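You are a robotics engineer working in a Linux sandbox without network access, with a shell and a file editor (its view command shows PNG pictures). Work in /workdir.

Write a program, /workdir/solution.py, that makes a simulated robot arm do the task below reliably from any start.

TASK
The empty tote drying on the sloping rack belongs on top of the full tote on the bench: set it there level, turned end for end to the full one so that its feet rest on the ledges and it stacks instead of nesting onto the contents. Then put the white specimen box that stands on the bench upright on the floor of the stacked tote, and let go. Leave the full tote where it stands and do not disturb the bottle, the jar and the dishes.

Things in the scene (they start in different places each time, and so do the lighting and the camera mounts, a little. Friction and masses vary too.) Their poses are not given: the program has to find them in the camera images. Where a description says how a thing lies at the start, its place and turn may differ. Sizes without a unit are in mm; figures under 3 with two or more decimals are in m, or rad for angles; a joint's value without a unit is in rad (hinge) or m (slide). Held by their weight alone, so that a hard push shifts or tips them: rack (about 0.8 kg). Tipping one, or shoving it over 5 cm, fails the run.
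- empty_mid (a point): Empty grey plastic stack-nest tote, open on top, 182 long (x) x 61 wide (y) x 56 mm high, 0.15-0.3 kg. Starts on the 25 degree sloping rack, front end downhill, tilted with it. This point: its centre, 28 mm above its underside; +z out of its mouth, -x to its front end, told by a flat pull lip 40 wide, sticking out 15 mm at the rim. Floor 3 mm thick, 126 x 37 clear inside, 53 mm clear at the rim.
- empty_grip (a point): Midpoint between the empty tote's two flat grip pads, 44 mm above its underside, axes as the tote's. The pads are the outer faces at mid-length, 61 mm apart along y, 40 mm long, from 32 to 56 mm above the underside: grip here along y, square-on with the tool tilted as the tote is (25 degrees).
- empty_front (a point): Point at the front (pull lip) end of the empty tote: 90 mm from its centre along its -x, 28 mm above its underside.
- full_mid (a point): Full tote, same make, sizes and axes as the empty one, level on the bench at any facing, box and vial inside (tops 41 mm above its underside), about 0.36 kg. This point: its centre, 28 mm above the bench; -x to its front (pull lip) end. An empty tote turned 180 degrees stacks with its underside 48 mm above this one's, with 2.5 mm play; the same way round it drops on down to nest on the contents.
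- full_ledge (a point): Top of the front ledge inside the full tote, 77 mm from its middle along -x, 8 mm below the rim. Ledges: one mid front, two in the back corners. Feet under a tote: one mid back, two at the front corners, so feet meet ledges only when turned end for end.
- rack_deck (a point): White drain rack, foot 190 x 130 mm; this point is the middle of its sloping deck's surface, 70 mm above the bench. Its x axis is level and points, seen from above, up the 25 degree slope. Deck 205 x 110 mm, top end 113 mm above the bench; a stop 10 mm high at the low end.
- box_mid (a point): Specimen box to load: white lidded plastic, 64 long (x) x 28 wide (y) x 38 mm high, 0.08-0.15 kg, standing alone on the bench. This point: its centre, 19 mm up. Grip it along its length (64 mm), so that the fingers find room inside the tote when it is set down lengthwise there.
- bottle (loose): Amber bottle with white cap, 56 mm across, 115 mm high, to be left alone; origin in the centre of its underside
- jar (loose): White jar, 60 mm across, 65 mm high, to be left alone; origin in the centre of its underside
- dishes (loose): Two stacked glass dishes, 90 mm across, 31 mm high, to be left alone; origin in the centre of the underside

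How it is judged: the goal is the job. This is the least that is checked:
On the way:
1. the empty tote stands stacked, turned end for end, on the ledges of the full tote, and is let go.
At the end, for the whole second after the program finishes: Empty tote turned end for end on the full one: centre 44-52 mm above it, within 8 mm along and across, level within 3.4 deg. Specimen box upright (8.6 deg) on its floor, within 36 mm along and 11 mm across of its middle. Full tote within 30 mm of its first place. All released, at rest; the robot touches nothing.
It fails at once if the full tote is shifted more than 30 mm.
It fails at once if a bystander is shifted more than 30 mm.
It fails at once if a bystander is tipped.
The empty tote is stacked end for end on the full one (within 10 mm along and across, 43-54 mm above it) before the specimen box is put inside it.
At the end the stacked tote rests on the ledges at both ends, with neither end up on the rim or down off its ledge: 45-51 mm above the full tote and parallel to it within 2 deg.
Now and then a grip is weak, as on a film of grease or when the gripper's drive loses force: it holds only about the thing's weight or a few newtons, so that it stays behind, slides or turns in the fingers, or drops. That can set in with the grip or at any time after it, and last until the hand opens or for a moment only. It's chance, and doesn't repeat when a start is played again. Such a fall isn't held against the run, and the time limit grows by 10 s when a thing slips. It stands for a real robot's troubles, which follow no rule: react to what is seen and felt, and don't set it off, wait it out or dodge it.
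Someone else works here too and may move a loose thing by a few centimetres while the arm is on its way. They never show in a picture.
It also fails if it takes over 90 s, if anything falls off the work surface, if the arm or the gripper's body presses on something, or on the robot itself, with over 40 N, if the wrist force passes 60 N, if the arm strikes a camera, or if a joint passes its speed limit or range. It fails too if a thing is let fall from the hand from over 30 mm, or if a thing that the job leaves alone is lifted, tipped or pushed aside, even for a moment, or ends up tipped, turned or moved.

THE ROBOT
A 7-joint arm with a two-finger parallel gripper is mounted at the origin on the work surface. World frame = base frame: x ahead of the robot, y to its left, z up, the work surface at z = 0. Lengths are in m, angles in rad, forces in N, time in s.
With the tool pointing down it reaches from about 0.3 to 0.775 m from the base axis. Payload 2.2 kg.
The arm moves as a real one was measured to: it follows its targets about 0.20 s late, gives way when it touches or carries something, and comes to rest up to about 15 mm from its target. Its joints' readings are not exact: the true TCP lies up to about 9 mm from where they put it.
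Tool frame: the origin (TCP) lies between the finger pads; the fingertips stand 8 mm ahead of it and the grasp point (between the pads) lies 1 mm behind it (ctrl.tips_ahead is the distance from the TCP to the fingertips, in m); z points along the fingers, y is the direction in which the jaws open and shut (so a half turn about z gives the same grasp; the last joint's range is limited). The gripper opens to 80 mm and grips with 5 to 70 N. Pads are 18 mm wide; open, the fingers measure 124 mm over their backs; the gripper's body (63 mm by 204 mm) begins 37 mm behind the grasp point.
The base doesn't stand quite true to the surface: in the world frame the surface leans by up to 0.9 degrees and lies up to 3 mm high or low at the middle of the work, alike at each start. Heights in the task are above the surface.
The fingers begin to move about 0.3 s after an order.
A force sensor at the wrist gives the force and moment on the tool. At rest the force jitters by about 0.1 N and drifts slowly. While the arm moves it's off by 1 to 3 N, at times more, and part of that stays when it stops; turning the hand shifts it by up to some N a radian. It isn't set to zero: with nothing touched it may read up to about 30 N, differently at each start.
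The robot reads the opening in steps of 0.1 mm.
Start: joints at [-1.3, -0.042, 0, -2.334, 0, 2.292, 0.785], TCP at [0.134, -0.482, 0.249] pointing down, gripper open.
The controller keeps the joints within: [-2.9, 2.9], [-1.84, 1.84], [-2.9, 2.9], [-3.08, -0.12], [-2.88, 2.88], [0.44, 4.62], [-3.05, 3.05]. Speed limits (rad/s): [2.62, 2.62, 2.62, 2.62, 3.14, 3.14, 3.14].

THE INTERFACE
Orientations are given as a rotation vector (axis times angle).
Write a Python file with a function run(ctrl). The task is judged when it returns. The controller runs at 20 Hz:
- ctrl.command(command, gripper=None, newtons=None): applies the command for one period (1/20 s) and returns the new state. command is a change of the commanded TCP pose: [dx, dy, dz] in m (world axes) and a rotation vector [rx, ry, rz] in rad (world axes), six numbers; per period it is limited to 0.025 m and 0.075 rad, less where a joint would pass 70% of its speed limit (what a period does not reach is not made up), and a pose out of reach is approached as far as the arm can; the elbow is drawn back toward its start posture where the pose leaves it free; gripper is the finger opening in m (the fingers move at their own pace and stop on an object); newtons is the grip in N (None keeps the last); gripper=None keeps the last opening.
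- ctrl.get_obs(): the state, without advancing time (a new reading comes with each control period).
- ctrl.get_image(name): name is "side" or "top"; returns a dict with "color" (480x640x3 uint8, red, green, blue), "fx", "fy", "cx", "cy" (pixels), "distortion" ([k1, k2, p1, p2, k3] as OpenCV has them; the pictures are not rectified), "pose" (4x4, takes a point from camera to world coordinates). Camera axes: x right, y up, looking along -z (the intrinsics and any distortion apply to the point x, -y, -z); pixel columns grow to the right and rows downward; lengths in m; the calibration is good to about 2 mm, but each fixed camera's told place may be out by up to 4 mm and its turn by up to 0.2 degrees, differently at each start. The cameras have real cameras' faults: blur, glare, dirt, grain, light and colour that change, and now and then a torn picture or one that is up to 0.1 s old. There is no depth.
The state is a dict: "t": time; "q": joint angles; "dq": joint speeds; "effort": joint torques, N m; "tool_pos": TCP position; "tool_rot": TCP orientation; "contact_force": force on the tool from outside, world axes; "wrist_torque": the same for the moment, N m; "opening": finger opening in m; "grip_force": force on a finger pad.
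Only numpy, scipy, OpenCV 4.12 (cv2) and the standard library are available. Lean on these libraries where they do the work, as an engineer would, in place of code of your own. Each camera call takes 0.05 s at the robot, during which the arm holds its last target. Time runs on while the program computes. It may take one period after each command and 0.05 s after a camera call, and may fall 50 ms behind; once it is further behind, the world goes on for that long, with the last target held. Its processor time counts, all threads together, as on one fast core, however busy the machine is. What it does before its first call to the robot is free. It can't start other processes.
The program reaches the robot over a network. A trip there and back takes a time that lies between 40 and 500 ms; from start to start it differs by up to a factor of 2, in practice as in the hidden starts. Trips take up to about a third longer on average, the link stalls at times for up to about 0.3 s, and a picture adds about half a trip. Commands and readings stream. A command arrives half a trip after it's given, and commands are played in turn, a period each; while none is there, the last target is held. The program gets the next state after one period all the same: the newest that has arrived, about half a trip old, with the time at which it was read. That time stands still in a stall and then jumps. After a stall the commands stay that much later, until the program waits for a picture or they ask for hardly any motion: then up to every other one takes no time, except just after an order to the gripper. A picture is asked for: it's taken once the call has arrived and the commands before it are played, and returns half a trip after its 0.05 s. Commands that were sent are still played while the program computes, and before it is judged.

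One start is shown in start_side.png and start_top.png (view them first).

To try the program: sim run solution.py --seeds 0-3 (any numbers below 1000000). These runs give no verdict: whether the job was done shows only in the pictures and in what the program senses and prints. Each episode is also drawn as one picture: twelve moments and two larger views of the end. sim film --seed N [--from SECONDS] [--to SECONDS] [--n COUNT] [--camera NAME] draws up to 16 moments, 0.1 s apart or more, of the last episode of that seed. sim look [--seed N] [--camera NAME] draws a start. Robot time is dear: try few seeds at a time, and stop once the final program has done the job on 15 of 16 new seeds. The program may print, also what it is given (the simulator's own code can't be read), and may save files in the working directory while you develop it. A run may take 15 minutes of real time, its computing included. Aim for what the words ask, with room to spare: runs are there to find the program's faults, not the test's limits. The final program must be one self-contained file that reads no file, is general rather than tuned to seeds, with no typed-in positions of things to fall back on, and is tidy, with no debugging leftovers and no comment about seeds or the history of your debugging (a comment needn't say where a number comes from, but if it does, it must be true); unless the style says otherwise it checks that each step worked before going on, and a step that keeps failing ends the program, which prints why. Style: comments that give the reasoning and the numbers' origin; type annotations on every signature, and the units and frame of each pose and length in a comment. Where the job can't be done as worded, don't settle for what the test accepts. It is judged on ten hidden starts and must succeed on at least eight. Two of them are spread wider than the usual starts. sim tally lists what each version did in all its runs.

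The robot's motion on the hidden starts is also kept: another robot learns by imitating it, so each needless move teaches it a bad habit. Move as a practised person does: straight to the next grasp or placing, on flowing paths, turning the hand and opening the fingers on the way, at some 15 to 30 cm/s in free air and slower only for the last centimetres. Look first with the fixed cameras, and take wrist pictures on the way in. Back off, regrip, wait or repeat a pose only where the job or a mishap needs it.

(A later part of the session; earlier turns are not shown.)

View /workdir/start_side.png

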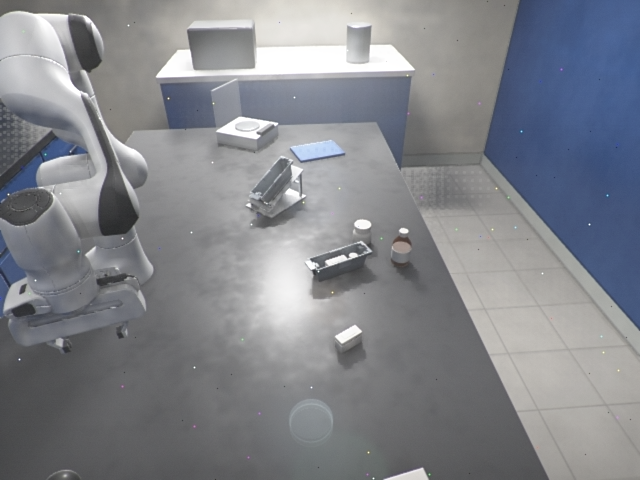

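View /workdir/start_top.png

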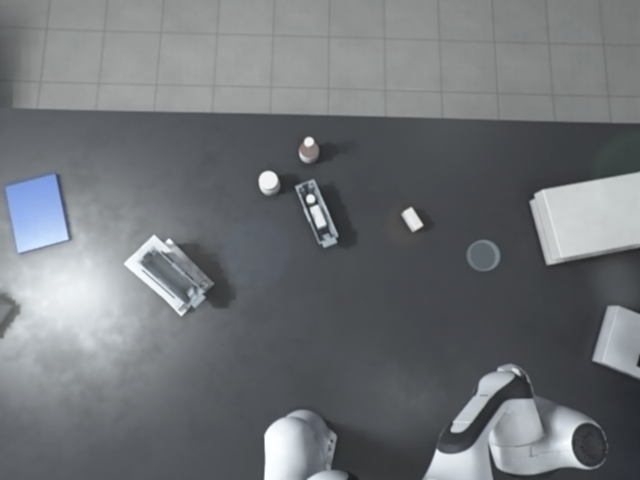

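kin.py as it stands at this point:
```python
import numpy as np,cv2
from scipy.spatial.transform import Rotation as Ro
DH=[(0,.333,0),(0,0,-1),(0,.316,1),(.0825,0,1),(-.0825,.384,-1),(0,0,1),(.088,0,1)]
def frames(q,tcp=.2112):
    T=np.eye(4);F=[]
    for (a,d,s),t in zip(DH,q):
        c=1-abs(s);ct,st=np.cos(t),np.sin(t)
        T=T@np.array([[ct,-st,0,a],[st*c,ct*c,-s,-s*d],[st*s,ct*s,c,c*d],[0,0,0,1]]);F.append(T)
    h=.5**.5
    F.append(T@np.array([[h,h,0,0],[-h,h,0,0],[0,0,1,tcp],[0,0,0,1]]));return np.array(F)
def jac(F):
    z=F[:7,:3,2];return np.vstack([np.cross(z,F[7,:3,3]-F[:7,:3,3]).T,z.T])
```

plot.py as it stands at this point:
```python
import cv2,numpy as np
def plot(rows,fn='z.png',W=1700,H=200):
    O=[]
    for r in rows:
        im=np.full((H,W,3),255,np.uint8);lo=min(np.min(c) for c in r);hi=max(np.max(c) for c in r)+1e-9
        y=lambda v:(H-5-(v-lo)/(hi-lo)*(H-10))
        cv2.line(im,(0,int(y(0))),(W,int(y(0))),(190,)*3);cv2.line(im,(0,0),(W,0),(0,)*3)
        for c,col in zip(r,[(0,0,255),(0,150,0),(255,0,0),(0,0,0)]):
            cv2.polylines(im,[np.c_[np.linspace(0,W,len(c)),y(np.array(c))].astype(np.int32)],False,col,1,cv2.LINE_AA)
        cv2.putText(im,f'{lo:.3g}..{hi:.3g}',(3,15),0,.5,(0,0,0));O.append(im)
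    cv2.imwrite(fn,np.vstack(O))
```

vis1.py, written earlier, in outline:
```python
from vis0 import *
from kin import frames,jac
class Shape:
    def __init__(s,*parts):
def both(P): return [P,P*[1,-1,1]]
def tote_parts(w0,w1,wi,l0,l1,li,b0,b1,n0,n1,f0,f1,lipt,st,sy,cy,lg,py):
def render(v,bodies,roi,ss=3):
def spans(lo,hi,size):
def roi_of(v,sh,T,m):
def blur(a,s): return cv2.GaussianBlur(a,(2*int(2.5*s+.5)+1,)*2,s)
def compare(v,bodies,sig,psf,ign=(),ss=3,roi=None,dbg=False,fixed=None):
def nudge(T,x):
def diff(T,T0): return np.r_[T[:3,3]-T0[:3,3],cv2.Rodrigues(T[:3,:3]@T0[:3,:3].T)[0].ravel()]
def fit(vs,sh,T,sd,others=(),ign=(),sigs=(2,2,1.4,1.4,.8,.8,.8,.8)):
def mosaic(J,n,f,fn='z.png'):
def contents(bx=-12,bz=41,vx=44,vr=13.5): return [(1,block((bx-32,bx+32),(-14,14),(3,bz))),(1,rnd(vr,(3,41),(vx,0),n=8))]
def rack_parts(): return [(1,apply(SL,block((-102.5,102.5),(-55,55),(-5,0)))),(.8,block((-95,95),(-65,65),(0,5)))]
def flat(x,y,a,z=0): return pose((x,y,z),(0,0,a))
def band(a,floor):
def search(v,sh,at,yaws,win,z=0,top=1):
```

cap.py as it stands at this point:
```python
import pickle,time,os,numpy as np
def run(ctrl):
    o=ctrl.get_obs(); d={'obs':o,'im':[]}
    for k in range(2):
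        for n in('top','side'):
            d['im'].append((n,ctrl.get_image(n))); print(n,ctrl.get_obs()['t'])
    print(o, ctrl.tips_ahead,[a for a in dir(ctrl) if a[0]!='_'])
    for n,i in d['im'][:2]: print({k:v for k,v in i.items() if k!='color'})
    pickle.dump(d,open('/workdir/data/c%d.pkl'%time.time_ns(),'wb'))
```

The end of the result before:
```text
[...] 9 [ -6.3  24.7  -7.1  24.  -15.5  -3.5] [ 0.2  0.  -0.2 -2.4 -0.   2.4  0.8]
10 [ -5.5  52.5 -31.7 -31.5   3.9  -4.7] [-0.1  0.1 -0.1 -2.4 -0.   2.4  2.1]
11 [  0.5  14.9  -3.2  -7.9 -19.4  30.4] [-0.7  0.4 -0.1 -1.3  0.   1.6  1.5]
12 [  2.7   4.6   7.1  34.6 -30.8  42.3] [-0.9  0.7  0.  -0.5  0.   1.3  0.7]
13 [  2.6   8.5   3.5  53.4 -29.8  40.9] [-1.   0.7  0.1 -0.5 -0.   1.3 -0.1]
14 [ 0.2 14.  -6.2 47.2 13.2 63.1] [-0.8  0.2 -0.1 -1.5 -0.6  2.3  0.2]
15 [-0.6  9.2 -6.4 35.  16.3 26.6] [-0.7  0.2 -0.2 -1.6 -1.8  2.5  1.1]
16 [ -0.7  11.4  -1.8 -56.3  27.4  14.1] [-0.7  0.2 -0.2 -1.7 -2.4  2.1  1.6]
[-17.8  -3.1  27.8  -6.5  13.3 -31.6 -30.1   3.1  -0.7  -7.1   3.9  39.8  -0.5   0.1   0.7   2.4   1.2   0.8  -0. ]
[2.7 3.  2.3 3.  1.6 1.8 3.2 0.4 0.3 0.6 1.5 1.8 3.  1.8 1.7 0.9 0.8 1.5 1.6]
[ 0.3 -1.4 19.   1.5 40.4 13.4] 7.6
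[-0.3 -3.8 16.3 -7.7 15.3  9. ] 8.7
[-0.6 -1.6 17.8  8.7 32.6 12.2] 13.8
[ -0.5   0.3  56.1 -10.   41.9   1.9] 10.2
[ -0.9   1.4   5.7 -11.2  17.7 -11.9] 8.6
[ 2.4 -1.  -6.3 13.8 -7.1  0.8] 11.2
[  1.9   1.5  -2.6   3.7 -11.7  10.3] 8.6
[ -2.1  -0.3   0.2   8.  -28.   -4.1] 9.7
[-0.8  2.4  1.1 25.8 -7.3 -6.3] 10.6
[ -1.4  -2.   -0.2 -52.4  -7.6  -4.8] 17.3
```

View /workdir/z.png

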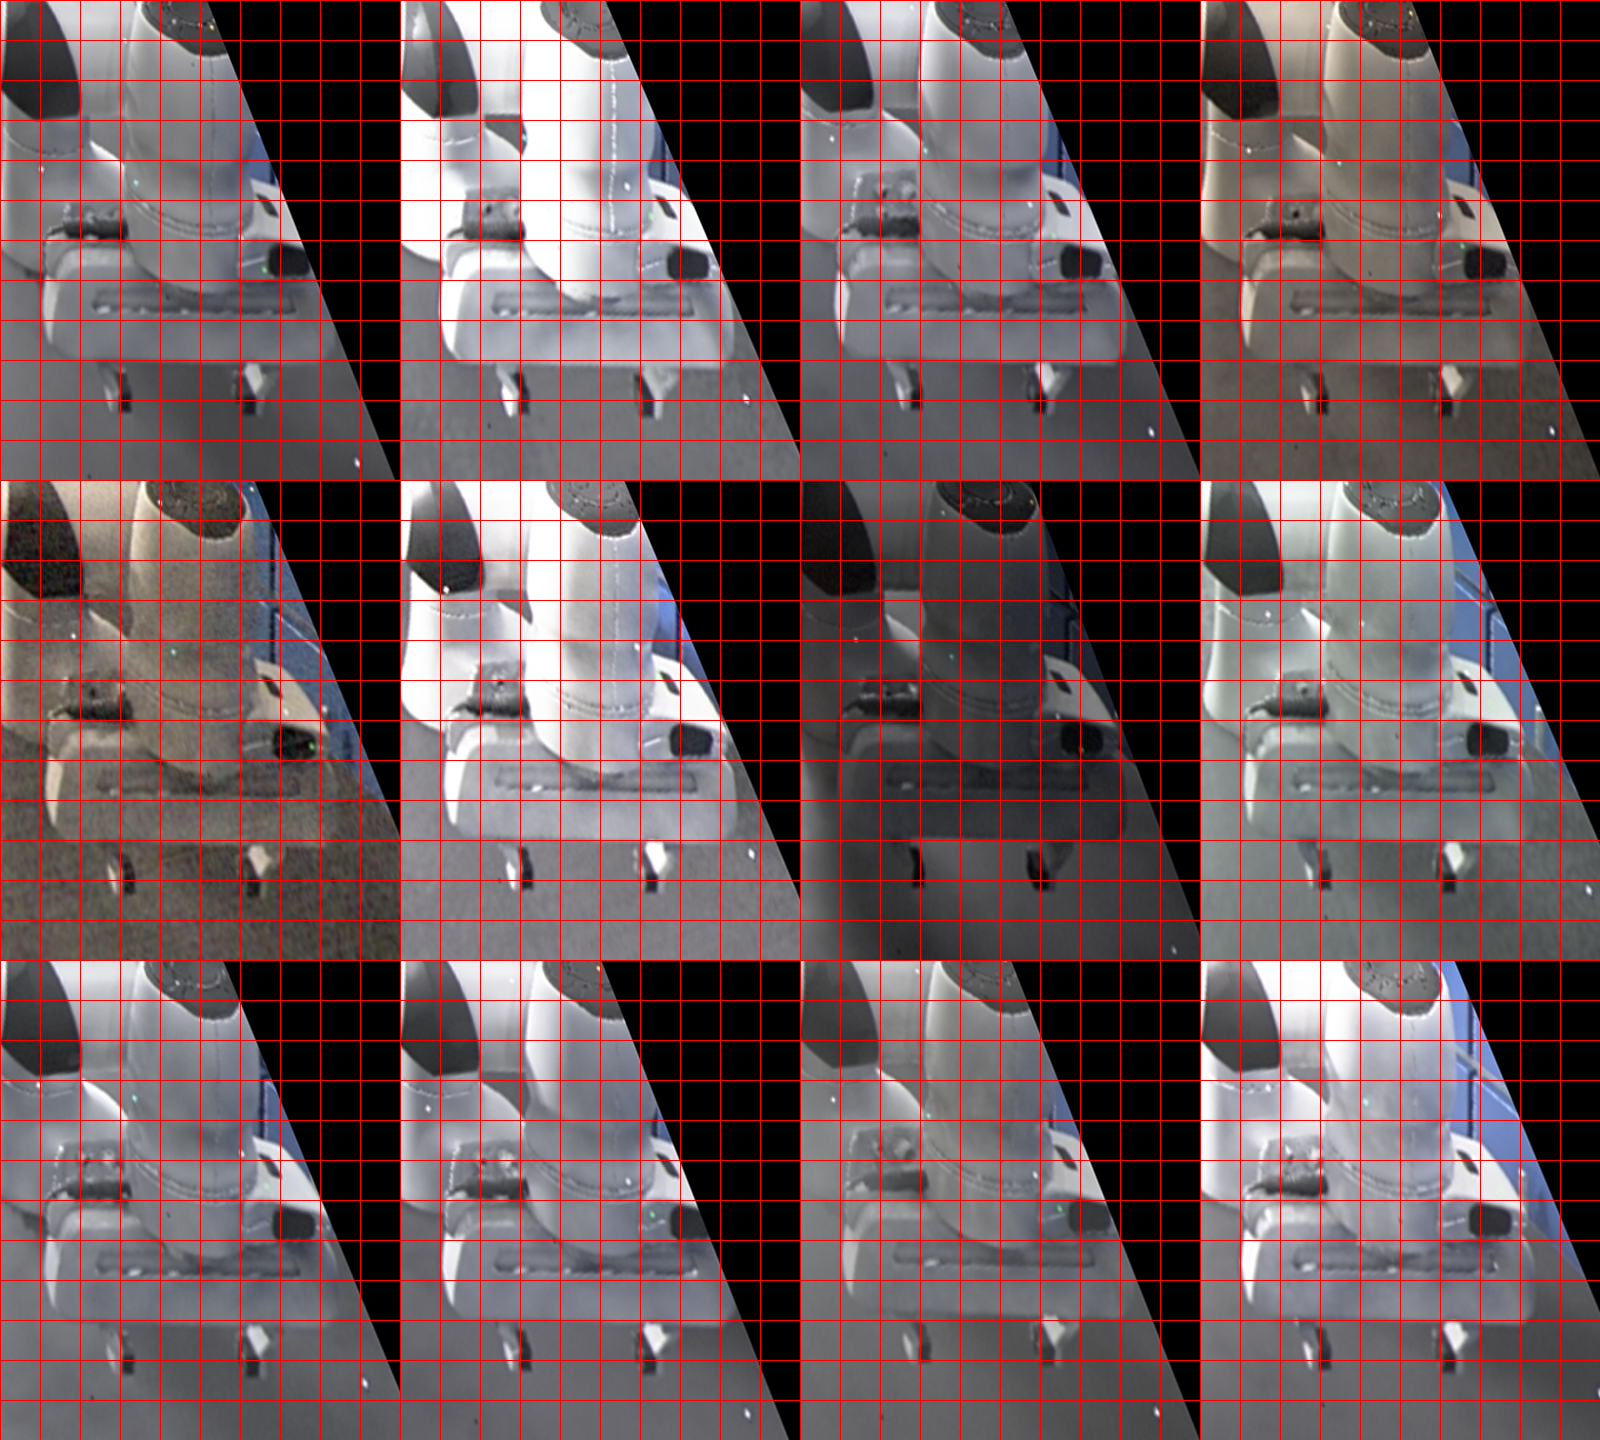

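```bash
cd /workdir; export OPENBLAS_NUM_THREADS=1; cat > id4.py <<'E'
from kin import *
import pickle
from plot import plot
np.set_printoptions(suppress=True,linewidth=200,precision=3)
L,I=pickle.load(open('data/ex1.pkl','rb'));q0=I[0][2]['q']
A=[];B=[]
for k in range(len(L)-3):
    o=L[k][2];o2=L[k+3][2];q=o['q'];dt=o2['t']-o['t']
    if dt<.05 or dt>.3:continue
    n=np.linalg.svd(jac(frames((q+o2['q'])/2)))[2][-1];n*=np.sign(n[2]);A.append(n*(q0-q));B.append(n@(o2['q']-q)/dt)
A=np.array(A);B=np.array(B);x=np.linalg.lstsq(A,B,rcond=None)[0];print(x)
x2=np.linalg.lstsq(A[:,[2,4]],B,rcond=None)[0];print(x2)
plot([[B,A@x,A[:,[2,4]]@x2]],H=400)
E
python3 id4.py
```

View /workdir/z.png

```text
[-0.004 -1.701  0.672 -0.285  0.429  0.04  -0.023]
[0.625 0.442]
```

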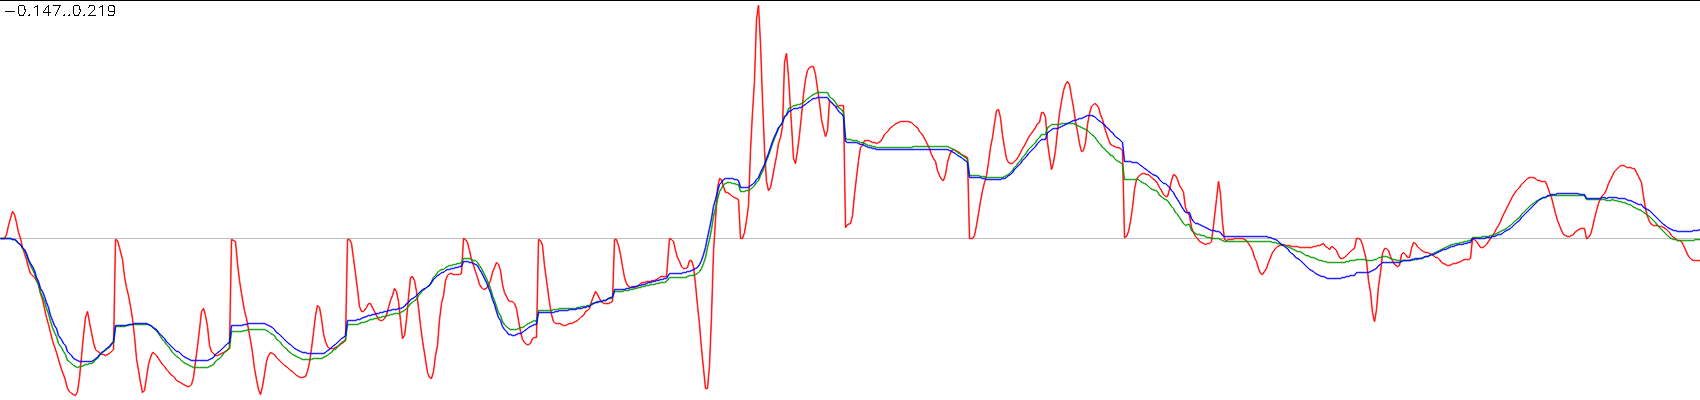

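```bash
cd /workdir; export OPENBLAS_NUM_THREADS=1; cat > fake.py <<'E'
from kin import *
from vis1 import nudge,diff
MASS=[4.97,.65,3.23,3.59,1.23,1.67,1.5];COM=np.array([[0,0,-.1],[0,-.03,0],[.03,.04,-.07],[-.05,.1,.03],[-.01,.04,-.04],[.06,-.01,-.01],[0,0,.11]])
class Fake:
    def __init__(s,trip=.2,fs=1.,seed=0):
        s.q=np.array([-1.3,-.042,0,-2.334,0,2.292,.785]);s.qt=s.q.copy();s.v=np.zeros(7);s.t=0;s.n=int(round(trip/.1));s.Q=[np.zeros(6)]*(s.n+1);s.O=[];s.load=0;s.trip=trip
        s.f=np.array([.95,1.15,.8,1.,1.17,.63,.42])*fs;s.T=frames(s.q)[7];s.log=[];s.tips_ahead=.008;s.g=.08
        for k in range(s.n+1):s.O.append(s.obs())
    def obs(s):
        T=frames(s.q)[7];return dict(t=s.t,q=s.q.copy(),dq=s.v.copy(),tool_pos=T[:3,3],tool_rot=cv2.Rodrigues(T[:3,:3])[0].ravel(),contact_force=np.zeros(3),wrist_torque=np.zeros(3),opening=s.g,grip_force=0)
    def tick(s,c):
        s.Q.append(c);c=s.Q.pop(0)
        if c is not None:
            s.T=nudge(s.T,np.array(c))
            for it in range(2):
                F=frames(s.qt);J=jac(F);P=np.linalg.pinv(J);s.qt=s.qt+P@diff(s.T,F[7])-(it==0)*.05*(np.eye(7)-P@J)@(s.qt*[0,0,.62,0,.45,0,0])
        F=frames(s.q);J=jac(F);M=np.eye(7)*.1
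        for l in range(7):
            c=F[l,:3,:3]@COM[l]+F[l,:3,3];Jl=np.zeros((3,7));Jl[:,:l+1]=np.cross(F[:l+1,:3,2],c-F[:l+1,:3,3]).T;M+=MASS[l]*Jl.T@Jl
        K=J.T@np.diag([400]*3+[15]*3)@J+np.diag([40,30,50,25,35,25,10]);D=J.T@np.diag([37]*3+[2]*3)@J+np.diag([4,6,5,5,3,2,1]);h=.0125;A=M+h*D
        for k in range(4):
            b=M@s.v+h*(K@(s.qt-s.q)-J[2]*s.load);v=s.v.copy()
            for it in range(15):
                for j in range(7):
                    r=b[j]-A[j]@v+A[j,j]*v[j];v[j]=np.sign(r)*max(abs(r)-h*s.f[j],0)/A[j,j]
            s.v=v;s.q=s.q+h*v
        s.t+=.05;s.O.append(s.obs());s.log.append(frames(s.q)[7]);return s.get_obs()
    def get_obs(s):return s.O[-1-s.n]
    def command(s,c,gripper=None,newtons=None):return s.tick(c)
    def get_image(s,n):
        for k in range(2*s.n+1):s.tick(None)
if __name__=='__main__':
    import pickle;from plot import plot
    L,I=pickle.load(open('data/ex1.pkl','rb'));f=Fake();P=I[0][2]['tool_pos'];R=Ro.from_rotvec(I[0][2]['tool_rot']);X=[];t=0
    for p,r,o in L[:340]:
        if o['t']-t>.3:f.get_image(0);f.get_image(0)
        t=o['t'];r=Ro.from_rotvec(r);m=f.command(np.r_[p-P,(r*R.inv()).as_rotvec()]);P,R=p,r;X.append([o['tool_pos']-p,m['tool_pos']-p])
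    X=np.clip(np.array(X)*1e3,-20,20);plot([[X[:,0,i],X[:,1,i]] for i in range(3)],H=300)
E
python3 fake.py
```

View /workdir/z.png

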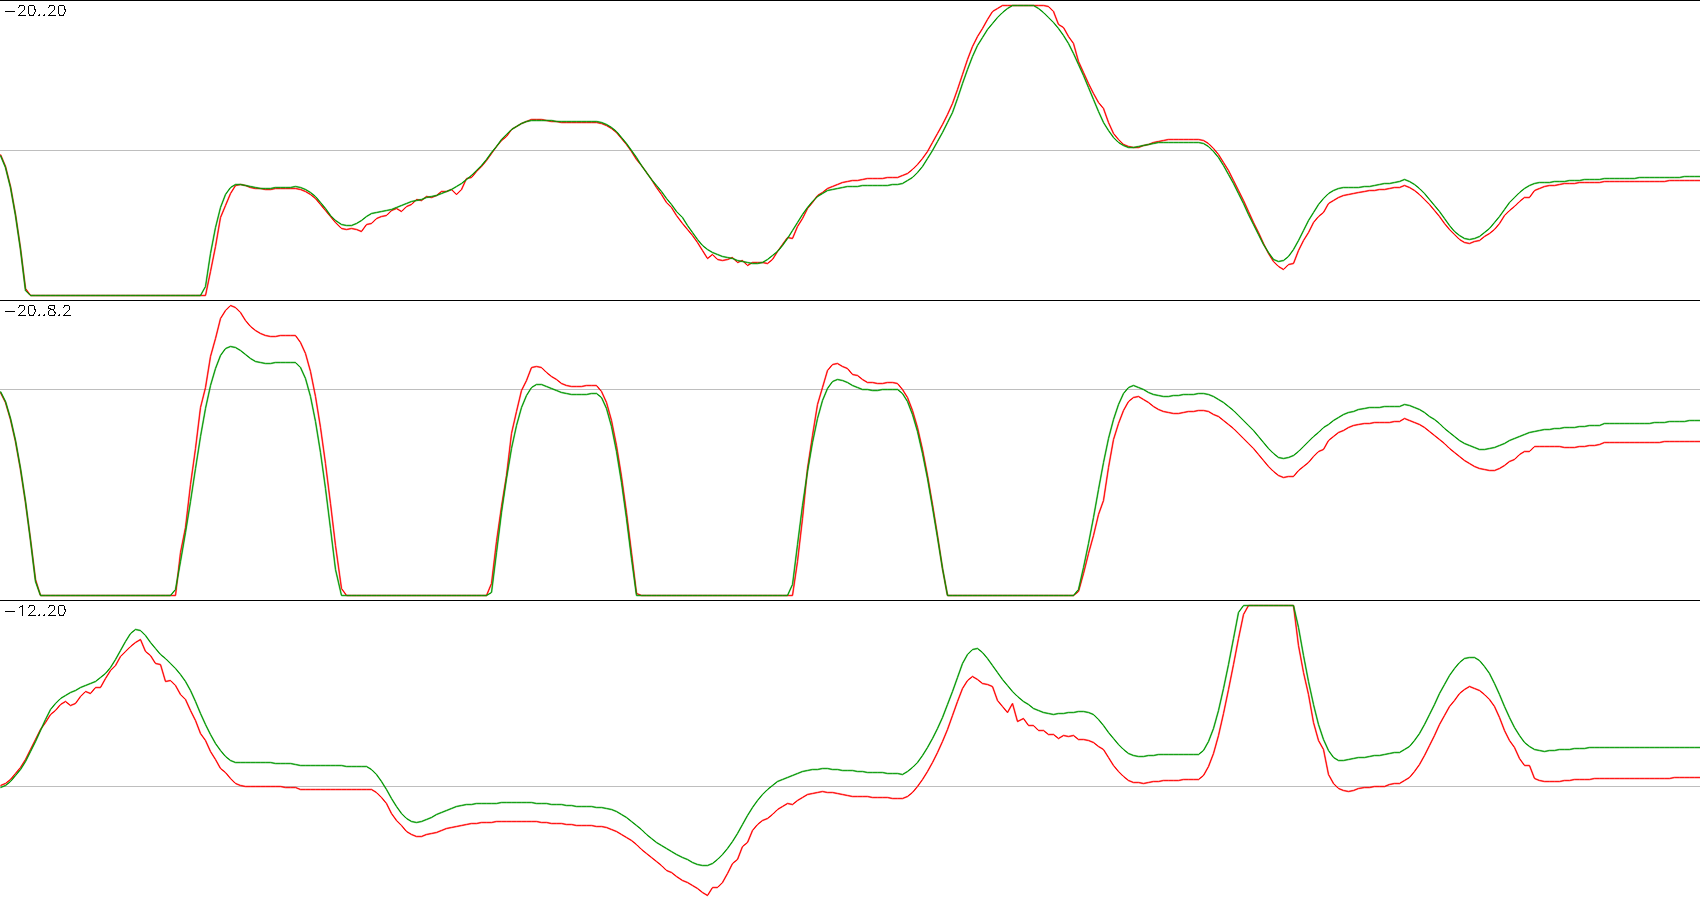

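```bash
cd /workdir; export OPENBLAS_NUM_THREADS=1; cat > arm.py <<'E'
from kin import *
from vis1 import nudge,diff,pose
OFF=np.zeros(7);FR=np.array([.95,1.15,.8,1.,1.17,.63,.42]);FLIP=pose(r=(np.pi,0,0))
PAR=dict(ki=.7,eps=.0006,ff=.9,fbs=1.)
def topose(g): return pose(g[:3],(g[3],g[4],0))@pose(r=(0,0,g[5]))@FLIP
def togoal(T,near):
    z=-T[:3,2];a=np.cross([0,0,1],z);a*=np.arccos(np.clip(z[2],-1,1))/max(np.linalg.norm(a),1e-9);x=pose(r=-a)[:3,:3]@T[:3,0];y=np.arctan2(x[1],x[0])
    return np.r_[T[:3,3],a[:2],near+(y-near+np.pi)%(2*np.pi)-np.pi]
class Arm:
    def __init__(s,c,trip):
        s.c=c;s.o=c.get_obs();s.sent=frames(s.o['q'])[7];s.goal=togoal(s.tcp(),s.o['q'][0]);s.slide=np.zeros(7);s.trim=np.zeros(6);s.load=0;s.trip=trip;s.g=.08;s.n=40;s.hist=[s.goal]*40;s.log=[];s.err=np.zeros(6)
    def tcp(s): return frames(s.o['q']+OFF)[7]
    def step(s,goal,learn=True):
        q=s.o['q'];F=frames(q);J=jac(F);P=np.linalg.pinv(J);T=topose(goal);tcp=s.tcp()
        n=int(round((s.trip+.2)/.05));e=diff(topose(s.hist[-n]),tcp);m=diff(topose(s.hist[-n+3]),topose(s.hist[-n-3]))/.3;s.err=e.copy()
        fb=np.zeros(6)
        if learn and np.linalg.norm(m[:3])<.1 and np.linalg.norm(m[3:])<.15:
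            u=m[:3]/np.hypot(np.linalg.norm(m[:3]),.005);e[:3]-=u*(u@e[:3])
            fb=np.clip(e,-LIM,LIM)*PAR['ki']/n;s.trim+=fb
        dq=P@(diff(T,topose(s.goal))+fb*PAR['fbs'])-.05*(np.eye(7)-P@J)@(q*[0,0,.62,0,.45,0,0])
        s.slide=np.clip(s.slide+np.clip(dq/PAR['eps'],-.7,.7),-1,1)
        K=J.T@np.diag([400]*3+[15]*3)@J+np.diag([40,30,50,25,35,25,10])
        off=J@np.linalg.solve(K,PAR['ff']*FR*s.slide+J[2]*s.load)
        c=diff(nudge(T,off+s.trim-diff(tcp,F[7])),s.sent)
        c/=max(1,np.linalg.norm(c[:3])/.024,np.linalg.norm(c[3:])/.074)
        s.sent=nudge(s.sent,c);s.goal=goal;s.hist.append(goal);s.o=s.c.command(c,s.g,s.n);s.log.append((goal,s.trim.copy(),s.o))
    def path(s,legs):
        g0=s.goal;p=g0;t=0;L=[];last=0
        for g,v in legs:
            d=g-p;p=g;cr=max(np.linalg.norm(d[:3])/v,np.linalg.norm(d[3:])/1.25,.05);ramp=min(.6,max(cr,.3));cr=max(cr,ramp)
            t0=max(t-min(last,ramp),0);L.append((d,t0,cr,ramp));t=t0+cr+ramp;last=ramp
        ts=np.arange(1,int(t/.05)+2)*.05
        def I(x,r): u=np.clip(x/r,0,1);return r*(u**3-u**4/2)+np.maximum(x-r,0)
        return g0+sum(np.outer((I(ts-t0,r)-I(ts-t0-cr,r))/cr,d) for d,t0,cr,r in L)
    def move(s,*legs):
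        for g in s.path(legs):s.step(g)
    def hold(s,t):
        for k in range(int(t*20)):s.step(s.goal)
    def image(s,n):
        im=s.c.get_image(n);s.o=s.c.get_obs();s.hist+=[s.goal]*int((s.trip+.05)*20);return im
LIM=np.repeat([.005,.02],3)
E
cat > t6.py <<'E'
from fake import *
import arm;from arm import *
from multiprocessing import Pool
np.set_printoptions(suppress=True,linewidth=200,precision=2)
def one(a):
    s,par=a;arm.PAR.update(par);r=np.random.default_rng(s);trip=r.uniform(.15,.5);f=Fake(trip,r.uniform(.85,1.15,7));A=Arm(f,trip*r.uniform(.85,1.15));f.load=1.5
    A.move((np.r_[.5,.25,.2,0,0,.3],.35));A.hold(1)
    f.load+=2;A.load=2+r.normal()*.7;g=np.r_[r.uniform(.42,.62),r.uniform(-.33,.06),.2,0,0,r.uniform(-1.5,2)];h=g-[0,0,.085,0,0,0]
    A.move((g,.3),(h,.12));A.hold(.3);A.image(0);A.image(0);e0=diff(f.log[-1],topose(h))
    h=h+np.r_[r.normal(size=2)*.003,-.004,0,0,r.normal()*.02];A.move((h,.03))
    for k in range(24):
        if k>trip*20 and np.linalg.norm(A.err[:2])<.0008:break
        A.step(h)
    n=len(f.log);A.move((h-[0,0,.03,0,0,0],.025));A.hold(.5)
    X=np.array([diff(T,topose(h)) for T in f.log[n:]]);i=np.argmax(X[:,2]<-.010)
    return np.r_[np.linalg.norm(e0[:2]),np.linalg.norm(X[i,:2]),np.abs(X[i,3:]),k/1e3]*1e3
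if __name__=='__main__':
  for par in [{},dict(ff=0),dict(ff=.75),dict(ff=1),dict(fbs=0),dict(fbs=.3),dict(ki=.4),dict(ki=1),dict(eps=.0015),dict(eps=.0003)]:
    with Pool(4) as p:R=np.array(p.map(one,[(s,par) for s in range(32)]))
    print(par,R.mean(0),R.max(0))
E
python3 t6.py
```

```text
{} [ 1.5   0.64  1.25  1.16  1.35 14.78] [ 3.44  1.56  4.74  3.88  5.19 23.  ]
{'ff': 0} [ 3.03  1.08  2.59  2.61  2.79 19.59] [ 4.73  4.02  6.63  6.91 13.85 23.  ]
{'ff': 0.75} [ 1.44  0.7   1.44  1.37  1.96 17.75] [ 3.93  3.3   7.48  5.77  7.81 23.  ]
{'ff': 1} [ 1.64  0.74  1.28  1.11  1.8  12.81] [ 3.83  2.41  3.48  3.14  6.32 23.  ]
{'fbs': 0} [ 2.22  1.36  2.91  1.88  2.38 16.28] [ 5.42  4.53 12.5   9.86 10.16 23.  ]
{'fbs': 0.3} [ 1.82  0.72  1.76  1.9   1.87 15.44] [ 4.19  1.93  6.39 10.64  5.86 23.  ]
{'ki': 0.4} [ 1.58  0.62  1.2   1.08  1.64 15.44] [ 3.85  1.95  3.8   4.06  5.33 23.  ]
{'ki': 1} [ 1.64  0.98  1.44  1.31  2.33 14.38] [ 4.25  2.95  7.21  5.72  7.51 23.  ]
{'eps': 0.0015} [ 1.71  0.77  1.15  1.14  1.77 14.38] [ 3.99  2.06  4.7   3.68  6.76 23.  ]
{'eps': 0.0003} [ 1.32  0.58  1.35  1.25  1.26 14.78] [ 3.51  1.95  4.65  4.13  4.69 23.  ]
```

```bash
cd /workdir; export OPENBLAS_NUM_THREADS=1; sed -i 's/PAR=dict(.*/PAR=dict(ki=.55,eps=.0004,ff=.95,fbs=1.)/' arm.py
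python3 - <<'E'
s=open('vis1.py').read()
s+='''
TP=dict(w0=20.8,w1=29.6,wi=26,l0=80.1,l1=91.2,li=87.4,b0=66.2,b1=75.6,n0=13.5,n1=6.5,f0=4.6,f1=11,lipt=3.3,st=82,sy=7.3,cy=10.3,lg=71.9,py=23.5)
TOTE=Shape(*tote_parts(**TP));FULL=Shape(*tote_parts(**TP),*contents(-12,41,45,13.9));RACK=Shape(*rack_parts())
ON=SL@pose((-2,0,0));LOADED=Shape(*rack_parts(),*[(t,apply(ON,p)) for t,p in tote_parts(**TP)])
ONm=ON.copy();ONm[:3,3]/=1000
'''
open('vis1.py','w').write(s)
import re
out=''
for f in('vis0','kin','vis1','arm'):out+=re.sub(r'from (vis0|kin|vis1) import .*\n','',open(f+'.py').read())
out+='''
def run(ctrl):
    t0=ctrl.get_obs()['t'];a=ctrl.get_image('top');t1=ctrl.get_obs()['t'];b=ctrl.get_image('side');t2=ctrl.get_obs()['t'];I=[(a,b,ctrl.get_obs())]
    A=Arm(ctrl,t2-t1-.05);v=View(a);print('trip',A.trip)
    c=search(v,LOADED,(.5,.3),np.radians(range(0,360,10)),(90,120,530,380));Rk,_=fit([v],RACK,c[0][1],[.02,.02,.0001,.001,.001,.1],ign=[(TOTE,c[0][1]@ONm)])
    E,_=fit([v],TOTE,Rk@ONm,[.02,.02,.0001,.001,.001,.1],others=[(RACK,Rk)])
    G=lambda h:togoal(E@pose((0,0,h))@FLIP,0)
    def pic():
        A.hold(.35);a=A.image('top');b=A.image('side');I.append((a,b,A.o));print(round(A.o['t'],1),(diff(A.tcp(),topose(A.goal))*1e3).round(1),(A.trim*1e3).round(1),A.o['contact_force'].round(1),A.o['opening'])
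    try:
        h=G(.12);h[2]=.24
        A.move((h,.33),(G(.08),.15));pic();A.move((G(.043),.05));pic();A.g=0;A.hold(.7);pic();A.load=2.2
        A.move((G(.12),.1));pic();r=np.random.default_rng(int(E[0,3]*1e5));y=.1;rel=0;k=0;sg=1
        A.move((np.r_[.5,.1,.24,0,0,.3],.3))
        while A.o['t']<82:
            k+=1;y=-.13+.24*np.cos(k*.5);x=r.uniform(.42,.65);rel+=sg*r.uniform(.5,1.1)
            if rel>3.3 or rel<-1.8:sg=-sg;rel=np.clip(rel,-1.8,3.3)
            tl=np.zeros(2);z=.18
            if k%3==0: an=r.uniform(-2.8,-.3);tl=.6*np.array([np.cos(an),np.sin(an)]);z=.24
            A.move((np.r_[x,y,z,tl,np.arctan2(y,x)+rel],.3));pic()
    finally: pickle.dump((A.log,I,E),open('/workdir/data/cal.pkl','wb'))
'''
open('cal.py','w').write(out)
E
time sim run cal.py --seeds 8; mv data/cal.pkl data/cal8.pkl
```

```text
seed 8: ran (84.09 s, 0.39 s of it while the program computed)
  peaks (forces smoothed over 0.04 s; joint_speed as a share of its limit): {'wrist_N': 2.91, 'joint_speed': 0.67}; upsets: ['box was moved 16 mm at 36.4 s']
  printed:
    trip 0.30829999999999996
    6.0 [ 1.5 -0.5 -2.3  4.3 11.  -7.5] [ 1.3  1.3  0.8  3.3  0.3 -4.8] [1.8 1.3 8.6] 0.080055
    8.3 [ 1.5  0.1 -0.6  1.5 -1.6 -0.4] [ 1.2  1.7  2.5  6.1 -6.3 -2.6] [1.7 1.5 8.7] 0.080055
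    10.0 [ 1.   1.   0.5  3.2 -1.4  0. ] [-0.3  1.1  2.7  3.2 -4.3 -2.4] [2.6 2.4 7.3] 0.06075
    12.5 [ -4.4  -1.9  -2.1 -11.4  -3.1   3.2] [-3.4 -1.7  0.8 -7.  -5.8 -0.9] [1.8 1.5 6.7] 0.06075
    16.1 [-0.5  0.5 -1.9  1.9  2.8 -5.9] [-0.3 -0.3  1.5  0.1 -3.5 -3.9] [2.  2.1 6.3] 0.06075
    18.4 [-0.3 -1.3  1.1  2.  -4.4 -4.6] [-0.1 -0.5  2.5 -1.  -4.7 -1.7] [1.7 2.9 6.4] 0.06075
    21.0 [  0.    0.4  -1.4   5.7  -3.8 -12.9] [-0.   0.1  2.  -0.8 -0.5 -0.4] [0.6 3.  5.9] 0.06075
    23.2 [  3.   11.    5.6 -41.9 -41.2 -49.9] [-0.  -0.1  2.8 -4.4 -0.1  6. ] [-0.3  2.8  6.8] 0.06075
    25.6 [  2.   10.    4.6 -49.9  11.3 -34.1] [-1.2 -3.2 -0.5  8.8 13.1 19.2] [1.3 2.7 6.5] 0.06075
    28.2 [ 0.1  6.9 -0.5 -7.8 78.1 10.6] [-2.4 -6.5 -3.4 22.   5.7 32.4] [1.6 1.2 6.7] 0.06075
    30.7 [  1.5   2.3   0.9  48.5  52.9 -27.9] [-2.5 -9.8 -3.3 27.7 -7.5 26.7] [1.9 1.  6.3] 0.06075
    33.1 [-1.   0.3  0.1 66.5  7.1 -9.7] [ -3.6 -11.2  -3.8  14.5 -20.7  39.9] [0.1 0.1 6.3] 0.06075
    35.4 [ -0.9  -0.6  -1.1  63.5 -41.5  35.4] [ -3.2 -11.4  -3.8   1.3 -23.9  47.6] [-0.3  1.   6.5] 0.06075
    37.5 [ -2.4  -0.6   3.2  31.  -41.1  -7.3] [ -2.8 -11.1  -3.1 -10.8 -11.8  35.5] [-0.5  1.   6.4] 0.06075
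    40.2 [  0.7   1.1  -1.2  35.   42.6 -15.9] [ -1.2 -11.   -5.  -24.    1.4  39.4] [0.3 0.3 6.2] 0.06075
    42.8 [  0.9  -2.3  -0.1 -12.7  39.9 -24.1] [ -1.9 -11.7  -4.3 -37.2 -11.8  46.7] [1.5 1.4 7.2] 0.06075
    45.2 [  1.9  -1.4   1.2 -77.1  -2.9   7.2] [ -2.4 -10.3  -4.1 -28.7 -25.   58.9] [1.9 2.  6.6] 0.06075
    47.5 [ -1.6   0.2  -1.5 -75.4 -19.4  -4.3] [ -3.5  -9.5  -4.8 -15.5 -23.5  52.5] [1.2 3.2 6.5] 0.06075
    50.0 [  3.   10.6  -6.1 -37.   30.2 -89.9] [ -2.6  -9.6  -4.   -2.3 -10.6  52.8] [0.1 3.  6.8] 0.06075
    52.0 [  3.3   8.7  -3.4 -52.1 -60.5 -56.3] [ -4.2 -12.6  -1.    9.8 -22.7  64.9] [0.2 2.9 6.2] 0.06075
    54.4 [  0.    4.1   0.6 -66.8  27.1 -36.7] [ -6.4 -15.9   1.1  23.   -9.5  78.1] [1.  2.7 6.5] 0.06075
    56.9 [  1.8   2.3   0.3  39.6 106.9  12.3] [ -6.3 -18.4   0.8  36.2 -22.3  91.3] [1.7 1.7 7.1] 0.06075
    59.5 [ -4.5   5.6  -1.8  75.2  42.8 -31.5] [ -7.5 -19.9   0.7  23.  -35.5  85. ] [2.  1.1 6.4] 0.06075
    61.8 [  2.2  -2.8   0.6  99.  -25.5 -13.4] [ -4.8 -22.9   1.8   9.8 -48.7  98.2] [0.5 0.2 6.2] 0.06075
    64.3 [ -0.7  -0.4  -1.2 114.8 -86.   62.8] [ -6.2 -21.4   1.3  -3.4 -35.5 108.1] [-0.4  0.6  5.9] 0.06075
    66.7 [ -18.5  -14.     6.2   36.8 -164.3   24.2] [ -5.6 -21.6   1.9 -17.7 -21.2  93.8] [-0.3  1.2  6.3] 0.06075
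    68.5 [ -16.6   -9.8    3.8   13.7 -152.4    3.7] [ -2.  -18.3  -1.6 -31.7  -6.9  79.6] [-0.5  1.2  6.5] 0.06075
    71.0 [-14.1  -9.4   2.5 129.7 -36.1  91.2] [  1.3 -15.   -3.6 -39.9   6.3  75.7] [0.4 0.4 6.4] 0.06075
    73.3 [ -7.6  -6.3  -0.3  87.3  74.2 -12.8] [  4.5 -11.7  -4.1 -53.1  19.5  62.5] [1.  0.7 6.5] 0.06075
    75.8 [ -5.1  -2.1   3.3 -29.2 156.8 -11.6] [  7.4  -8.6  -3.9 -66.3   6.3  68. ] [2.1 1.6 6.5] 0.06075
    78.3 [ -3.3  -1.7  -2.5 -90.4 109.2 -69.9] [ 10.4  -7.1  -6.1 -53.1  -6.9  72.6] [1.4 2.5 6.5] 0.06075
    80.5 [ 5.000e-01 -1.700e+00  1.000e-01 -1.875e+02  5.050e+01  8.200e+00] [ 12.5  -6.3  -4.8 -39.9 -20.1  85.8] [1.1 3.  6.5] 0.06075
    82.5 [  -2.9   -0.3   -0.3 -183.   -51.3    2.9] [ 12.2  -5.5  -4.8 -27.8 -32.2  79.8] [0.3 3.  6.2] 0.06075
seed 8 drawn, picture: /workdir/pics/film_28_8.png
1 run

real	1m18.262s
user	0m0.034s
sys	0m0.008s
```

```bash
cd /workdir; export OPENBLAS_NUM_THREADS=1; cat > t7.py <<'E'
from arm import *
import pickle
np.set_printoptions(suppress=True,linewidth=200,precision=2)
L,I,E=pickle.load(open('data/cal8.pkl','rb'))
for k,(g,tr,o) in enumerate(L):
    if 18.4<o['t']<23.3:print(round(o['t'],2),((g-L[k-1][0])*20),o['dq'],o['q'][4:],(diff(frames(o['q'])[7],topose(L[k-10][0]))*1e3).round())
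E
python3 t7.py
```

```text
18.48 [ 0.   -0.    0.   -0.   -0.    0.01] [ 0. -0. -0. -0. -0.  0.  0.] [-0.01  2.47 -0.92] [-0. -1.  1.  2. -4. -4.]
18.52 [ 0.   -0.01  0.   -0.03 -0.03  0.04] [-0. -0.  0. -0.  0.  0. -0.] [-0.01  2.47 -0.92] [-0. -1.  1.  2. -4. -5.]
18.57 [ 0.   -0.02  0.01 -0.07 -0.07  0.1 ] [-0.  0.  0.  0.  0. -0. -0.] [-0.01  2.47 -0.92] [-0. -1.  1.  2. -4. -5.]
18.6 [ 0.01 -0.03  0.02 -0.13 -0.12  0.19] [ 0. -0.  0.  0. -0.  0. -0.] [-0.01  2.47 -0.92] [-0. -1.  1.  2. -4. -5.]
18.64 [ 0.01 -0.05  0.03 -0.2  -0.18  0.29] [-0.  0. -0. -0. -0.  0. -0.] [-0.01  2.47 -0.92] [-0. -1.  1.  2. -4. -5.]
18.71 [ 0.01 -0.07  0.04 -0.27 -0.26  0.4 ] [ 0.01 -0.   -0.    0.    0.   -0.    0.  ] [-0.01  2.47 -0.92] [-0. -1.  1.  2. -4. -5.]
18.75 [ 0.02 -0.09  0.05 -0.35 -0.33  0.51] [ 0.01 -0.   -0.   -0.   -0.   -0.    0.  ] [-0.01  2.47 -0.92] [-0. -1.  1.  2. -4. -4.]
18.81 [ 0.02 -0.11  0.06 -0.43 -0.4   0.62] [ 0.03 -0.   -0.01 -0.   -0.05  0.02 -0.  ] [-0.01  2.47 -0.92] [-0. -1.  1.  2. -5. -3.]
18.88 [ 0.02 -0.13  0.07 -0.5  -0.46  0.72] [ 0.04 -0.   -0.03 -0.01 -0.15  0.07  0.  ] [-0.02  2.47 -0.92] [ 0. -1.  1. -3. -8.  4.]
18.92 [ 0.03 -0.14  0.08 -0.55 -0.52  0.81] [ 0.04 -0.02 -0.04 -0.02 -0.21  0.11 -0.01] [-0.03  2.47 -0.92] [  1.  -1.   1.  -8. -11.  10.]
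18.97 [ 0.03 -0.15  0.08 -0.6  -0.56  0.87] [ 0.03 -0.03 -0.05 -0.04 -0.3   0.16 -0.04] [-0.04  2.48 -0.92] [  1.  -2.   2. -16. -17.  21.]
19.02 [ 0.03 -0.16  0.08 -0.62 -0.58  0.91] [ 0.01 -0.05 -0.07 -0.06 -0.38  0.2  -0.07] [-0.05  2.49 -0.92] [  2.  -4.   3. -25. -24.  32.]
19.06 [ 0.03 -0.16  0.09 -0.62 -0.58  0.91] [-0.   -0.07 -0.09 -0.08 -0.49  0.25 -0.09] [-0.07  2.5  -0.93] [  3.  -5.   3. -33. -29.  42.]
19.11 [ 0.03 -0.16  0.09 -0.62 -0.58  0.91] [ 0.   -0.1  -0.12 -0.11 -0.64  0.32 -0.11] [-0.1   2.51 -0.93] [  4.  -8.   4. -44. -37.  55.]
19.18 [ 0.03 -0.16  0.08 -0.62 -0.58  0.91] [ 0.   -0.13 -0.17 -0.14 -0.83  0.39 -0.1 ] [-0.15  2.54 -0.94] [  6. -12.   5. -64. -50.  78.]
19.23 [ 0.03 -0.15  0.08 -0.6  -0.56  0.87] [-0.   -0.15 -0.21 -0.16 -0.98  0.43 -0.08] [-0.2   2.56 -0.94] [  7. -15.   6. -78. -56.  91.]
19.25 [ 0.03 -0.14  0.08 -0.56 -0.52  0.81] [ 0.   -0.16 -0.2  -0.16 -0.86  0.39 -0.05] [-0.22  2.57 -0.94] [  7. -14.   6. -73. -51.  81.]
19.28 [ 0.02 -0.13  0.07 -0.5  -0.47  0.73] [-0.   -0.16 -0.2  -0.16 -0.91  0.36 -0.07] [-0.25  2.58 -0.95] [  7. -12.   5. -67. -44.  69.]
19.32 [ 0.02 -0.11  0.06 -0.43 -0.4   0.63] [-0.02 -0.17 -0.2  -0.16 -1.07  0.39 -0.03] [-0.29  2.6  -0.95] [  7. -11.   4. -63. -39.  61.]
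19.43 [ 0.02 -0.09  0.05 -0.35 -0.33  0.52] [-0.11 -0.17 -0.18 -0.14 -1.37  0.41  0.  ] [-0.41  2.64 -0.95] [   8.  -18.    8. -101.  -54.  101.]
19.48 [ 0.01 -0.07  0.04 -0.28 -0.26  0.4 ] [-0.15 -0.17 -0.17 -0.12 -1.49  0.37  0.09] [-0.48  2.66 -0.95] [   8.  -18.    8. -105.  -50.  103.]
19.51 [ 0.01 -0.05  0.03 -0.2  -0.19  0.29] [-0.18 -0.16 -0.15 -0.1  -1.56  0.33  0.21] [-0.53  2.67 -0.94] [  8. -16.   7. -94. -40.  86.]
19.55 [ 0.01 -0.03  0.02 -0.13 -0.12  0.19] [-0.2  -0.16 -0.13 -0.08 -1.6   0.29  0.32] [-0.6   2.68 -0.93] [  7. -15.   6. -89. -33.  73.]
19.62 [ 0.   -0.02  0.01 -0.07 -0.07  0.11] [-0.2  -0.13 -0.11 -0.05 -1.53  0.25  0.35] [-0.7   2.7  -0.91] [   6.  -17.    8. -102.  -33.   75.]
19.68 [ 0.   -0.01  0.   -0.03 -0.03  0.04] [-0.2  -0.11 -0.09 -0.03 -1.38  0.21  0.33] [-0.79  2.71 -0.89] [   6.  -17.    8. -103.  -31.   69.]
19.73 [ 0.   -0.    0.   -0.   -0.    0.01] [-0.18 -0.09 -0.07 -0.02 -1.21  0.18  0.28] [-0.86  2.72 -0.87] [  5. -15.   7. -93. -26.  56.]
19.76 [ 0. -0.  0. -0. -0.  0.] [-0.17 -0.07 -0.06 -0.01 -1.07  0.17  0.25] [-0.89  2.73 -0.86] [  4. -11.   5. -72. -20.  36.]
19.82 [0. 0. 0. 0. 0. 0.] [-0.15 -0.06 -0.05 -0.01 -0.84  0.15  0.18] [-0.95  2.74 -0.85] [  3. -10.   4. -63. -18.  28.]
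19.86 [0. 0. 0. 0. 0. 0.] [-0.13 -0.04 -0.04 -0.   -0.67  0.13  0.13] [-0.98  2.74 -0.84] [  2.  -8.   3. -46. -14.  14.]
19.91 [0. 0. 0. 0. 0. 0.] [-0.11 -0.02 -0.02  0.   -0.47  0.1   0.07] [-1.01  2.75 -0.84] [  1.  -7.   2. -32. -11.   5.]
19.97 [0. 0. 0. 0. 0. 0.] [-0.08 -0.01 -0.   -0.   -0.25  0.07  0.  ] [-1.03  2.75 -0.84] [  0.  -6.   1. -21.  -8.  -2.]
20.01 [0. 0. 0. 0. 0. 0.] [-0.05 -0.    0.    0.   -0.15  0.05  0.  ] [-1.04  2.76 -0.84] [ -0.  -4.  -0. -10.  -6.  -9.]
20.07 [0. 0. 0. 0. 0. 0.] [ 0.    0.    0.   -0.   -0.05  0.02 -0.  ] [-1.04  2.76 -0.84] [ -0.  -3.  -1.  -2.  -4. -13.]
20.12 [0. 0. 0. 0. 0. 0.] [ 0.   -0.    0.01  0.   -0.02  0.01  0.  ] [-1.05  2.76 -0.84] [ -0.  -2.  -1.   3.  -3. -15.]
21.0 [-0.   -0.   -0.    0.    0.    0.01] [-0. -0. -0. -0. -0.  0.  0.] [-1.05  2.76 -0.84] [  0.   0.  -1.   5.  -4. -13.]
21.05 [-0.   -0.01 -0.    0.03  0.03  0.04] [-0. -0.  0.  0.  0. -0.  0.] [-1.05  2.76 -0.84] [  0.   0.  -1.   6.  -4. -13.]
21.11 [-0.   -0.02 -0.01  0.08  0.07  0.09] [ 0. -0.  0. -0.  0.  0.  0.] [-1.05  2.76 -0.84] [  0.   0.  -1.   6.  -4. -13.]
21.16 [-0.   -0.04 -0.02  0.14  0.13  0.17] [ 0.  0.  0. -0. -0.  0.  0.] [-1.05  2.76 -0.84] [  0.   0.  -1.   6.  -4. -13.]
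21.2 [-0.   -0.06 -0.03  0.22  0.2   0.26] [-0.  0. -0.  0. -0. -0. -0.] [-1.05  2.76 -0.84] [  0.   0.  -1.   6.  -4. -13.]
21.25 [-0.01 -0.08 -0.04  0.3   0.28  0.36] [-0.   -0.    0.    0.   -0.   -0.   -0.03] [-1.05  2.76 -0.84] [  0.   0.  -1.   6.  -4. -13.]
21.29 [-0.01 -0.1  -0.05  0.38  0.36  0.47] [ 0.    0.    0.    0.    0.    0.   -0.05] [-1.05  2.76 -0.84] [  0.   0.  -1.   5.  -3. -11.]
21.34 [-0.01 -0.12 -0.06  0.47  0.44  0.57] [-0.   -0.    0.    0.    0.1   0.   -0.16] [-1.05  2.76 -0.85] [ 0.  0. -1.  4. -1. -9.]
21.39 [-0.01 -0.14 -0.07  0.54  0.51  0.66] [-0.01  0.   -0.   -0.    0.19 -0.   -0.28] [-1.04  2.76 -0.86] [-0.  0. -1.  5.  2. -5.]
21.46 [-0.01 -0.16 -0.08  0.61  0.57  0.74] [-0.05  0.02  0.   -0.    0.38  0.01 -0.52] [-1.02  2.76 -0.88] [-0. -1. -2.  7. 11. -0.]
21.47 [-0.01 -0.17 -0.09  0.65  0.61  0.79] [-0.05  0.02 -0.   -0.    0.41  0.01 -0.57] [-1.02  2.76 -0.89] [-0. -1. -2.  7. 12.  1.]
21.52 [-0.01 -0.18 -0.09  0.68  0.63  0.83] [-0.08  0.04 -0.   -0.    0.63  0.02 -0.85] [-0.99  2.76 -0.92] [-1. -2. -2. 10. 21.  6.]
21.61 [-0.01 -0.18 -0.09  0.68  0.64  0.83] [-0.14  0.08 -0.    0.01  1.11  0.01 -1.48] [-0.91  2.76 -1.03] [-2. -7. -4. 22. 49. 22.]
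21.66 [-0.01 -0.18 -0.09  0.68  0.63  0.82] [-0.16  0.11 -0.01  0.03  1.33 -0.   -1.78] [-0.85  2.76 -1.11] [-3. -9. -5. 29. 64. 31.]
21.69 [-0.01 -0.17 -0.09  0.65  0.6   0.79] [-0.17  0.13 -0.    0.05  1.42  0.   -1.91] [-0.8   2.76 -1.17] [-3. -9. -5. 31. 67. 33.]
21.75 [-0.01 -0.16 -0.08  0.6   0.56  0.73] [-0.2   0.16  0.    0.08  1.51 -0.   -2.02] [-0.72  2.76 -1.29] [ -3. -11.  -5.  41.  76.  42.]
21.8 [-0.01 -0.14 -0.07  0.53  0.5   0.65] [-0.23  0.18  0.    0.09  1.54 -0.   -2.05] [-0.64  2.76 -1.39] [ -3. -13.  -5.  47.  74.  44.]
21.86 [-0.01 -0.12 -0.06  0.45  0.42  0.55] [-0.23  0.2  -0.    0.12  1.53 -0.13 -2.06] [-0.55  2.76 -1.51] [ -4. -14.  -6.  53.  71.  44.]
21.91 [-0.01 -0.1  -0.05  0.37  0.35  0.45] [-0.25  0.21  0.01  0.16  1.5  -0.25 -2.07] [-0.48  2.75 -1.61] [ -5. -15.  -5.  54.  62.  36.]
21.96 [-0.01 -0.08 -0.04  0.29  0.27  0.35] [-0.29  0.24  0.04  0.24  1.45 -0.4  -2.07] [-0.4   2.73 -1.71] [ -7. -15.  -5.  52.  52.  25.]
22.0 [-0.   -0.05 -0.03  0.2   0.19  0.25] [-0.33  0.27  0.08  0.33  1.37 -0.52 -2.08] [-0.34  2.72 -1.8 ] [ -8. -13.  -4.  45.  37.   9.]
22.03 [-0.   -0.03 -0.02  0.13  0.12  0.16] [-0.35  0.3   0.1   0.4   1.28 -0.59 -2.07] [-0.3   2.7  -1.87] [ -9.  -9.  -1.  32.  18. -11.]
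22.08 [-0.   -0.02 -0.01  0.07  0.06  0.08] [-0.37  0.35  0.11  0.49  1.09 -0.66 -2.07] [-0.24  2.67 -1.97] [ -9.  -8.   0.  23.  11. -16.]
22.15 [-0.   -0.01 -0.    0.02  0.02  0.03] [-0.36  0.38  0.11  0.55  0.84 -0.66 -1.75] [-0.18  2.62 -2.1 ] [ -8. -10.   1.  18.  14.  -2.]
22.21 [-0. -0. -0.  0.  0.  0.] [-0.32  0.37  0.09  0.54  0.58 -0.67 -1.34] [-0.14  2.58 -2.19] [ -8. -10.   2.  10.  10.  -2.]
22.24 [0. 0. 0. 0. 0. 0.] [-0.28  0.36  0.08  0.51  0.46 -0.64 -1.13] [-0.12  2.56 -2.23] [ -7.  -6.   4.  -6.  -6. -19.]
22.3 [0. 0. 0. 0. 0. 0.] [-0.21  0.33  0.06  0.45  0.33 -0.54 -0.83] [-0.1   2.53 -2.29] [ -6.  -5.   5. -14.  -7. -24.]
22.36 [0. 0. 0. 0. 0. 0.] [-0.15  0.27  0.05  0.36  0.25 -0.37 -0.61] [-0.08  2.5  -2.33] [ -5.  -3.   5. -21. -12. -31.]
22.41 [0. 0. 0. 0. 0. 0.] [-0.1   0.22  0.05  0.27  0.19 -0.25 -0.44] [-0.07  2.48 -2.36] [ -3.  -0.   6. -29. -20. -39.]
22.43 [0. 0. 0. 0. 0. 0.] [-0.09  0.2   0.05  0.24  0.17 -0.21 -0.38] [-0.07  2.48 -2.37] [ -3.   3.   7. -41. -31. -53.]
22.48 [0. 0. 0. 0. 0. 0.] [-0.05  0.15  0.04  0.17  0.14 -0.12 -0.27] [-0.06  2.47 -2.38] [ -1.   5.   7. -44. -35. -57.]
22.52 [0. 0. 0. 0. 0. 0.] [-0.03  0.1   0.03  0.11  0.1  -0.06 -0.18] [-0.05  2.47 -2.39] [  0.   7.   7. -46. -39. -58.]
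23.24 [-0.   -0.    0.    0.    0.   -0.01] [ 0.  0.  0. -0.  0. -0.  0.] [-0.04  2.46 -2.41] [  3.  11.   5. -40. -40. -48.]
```

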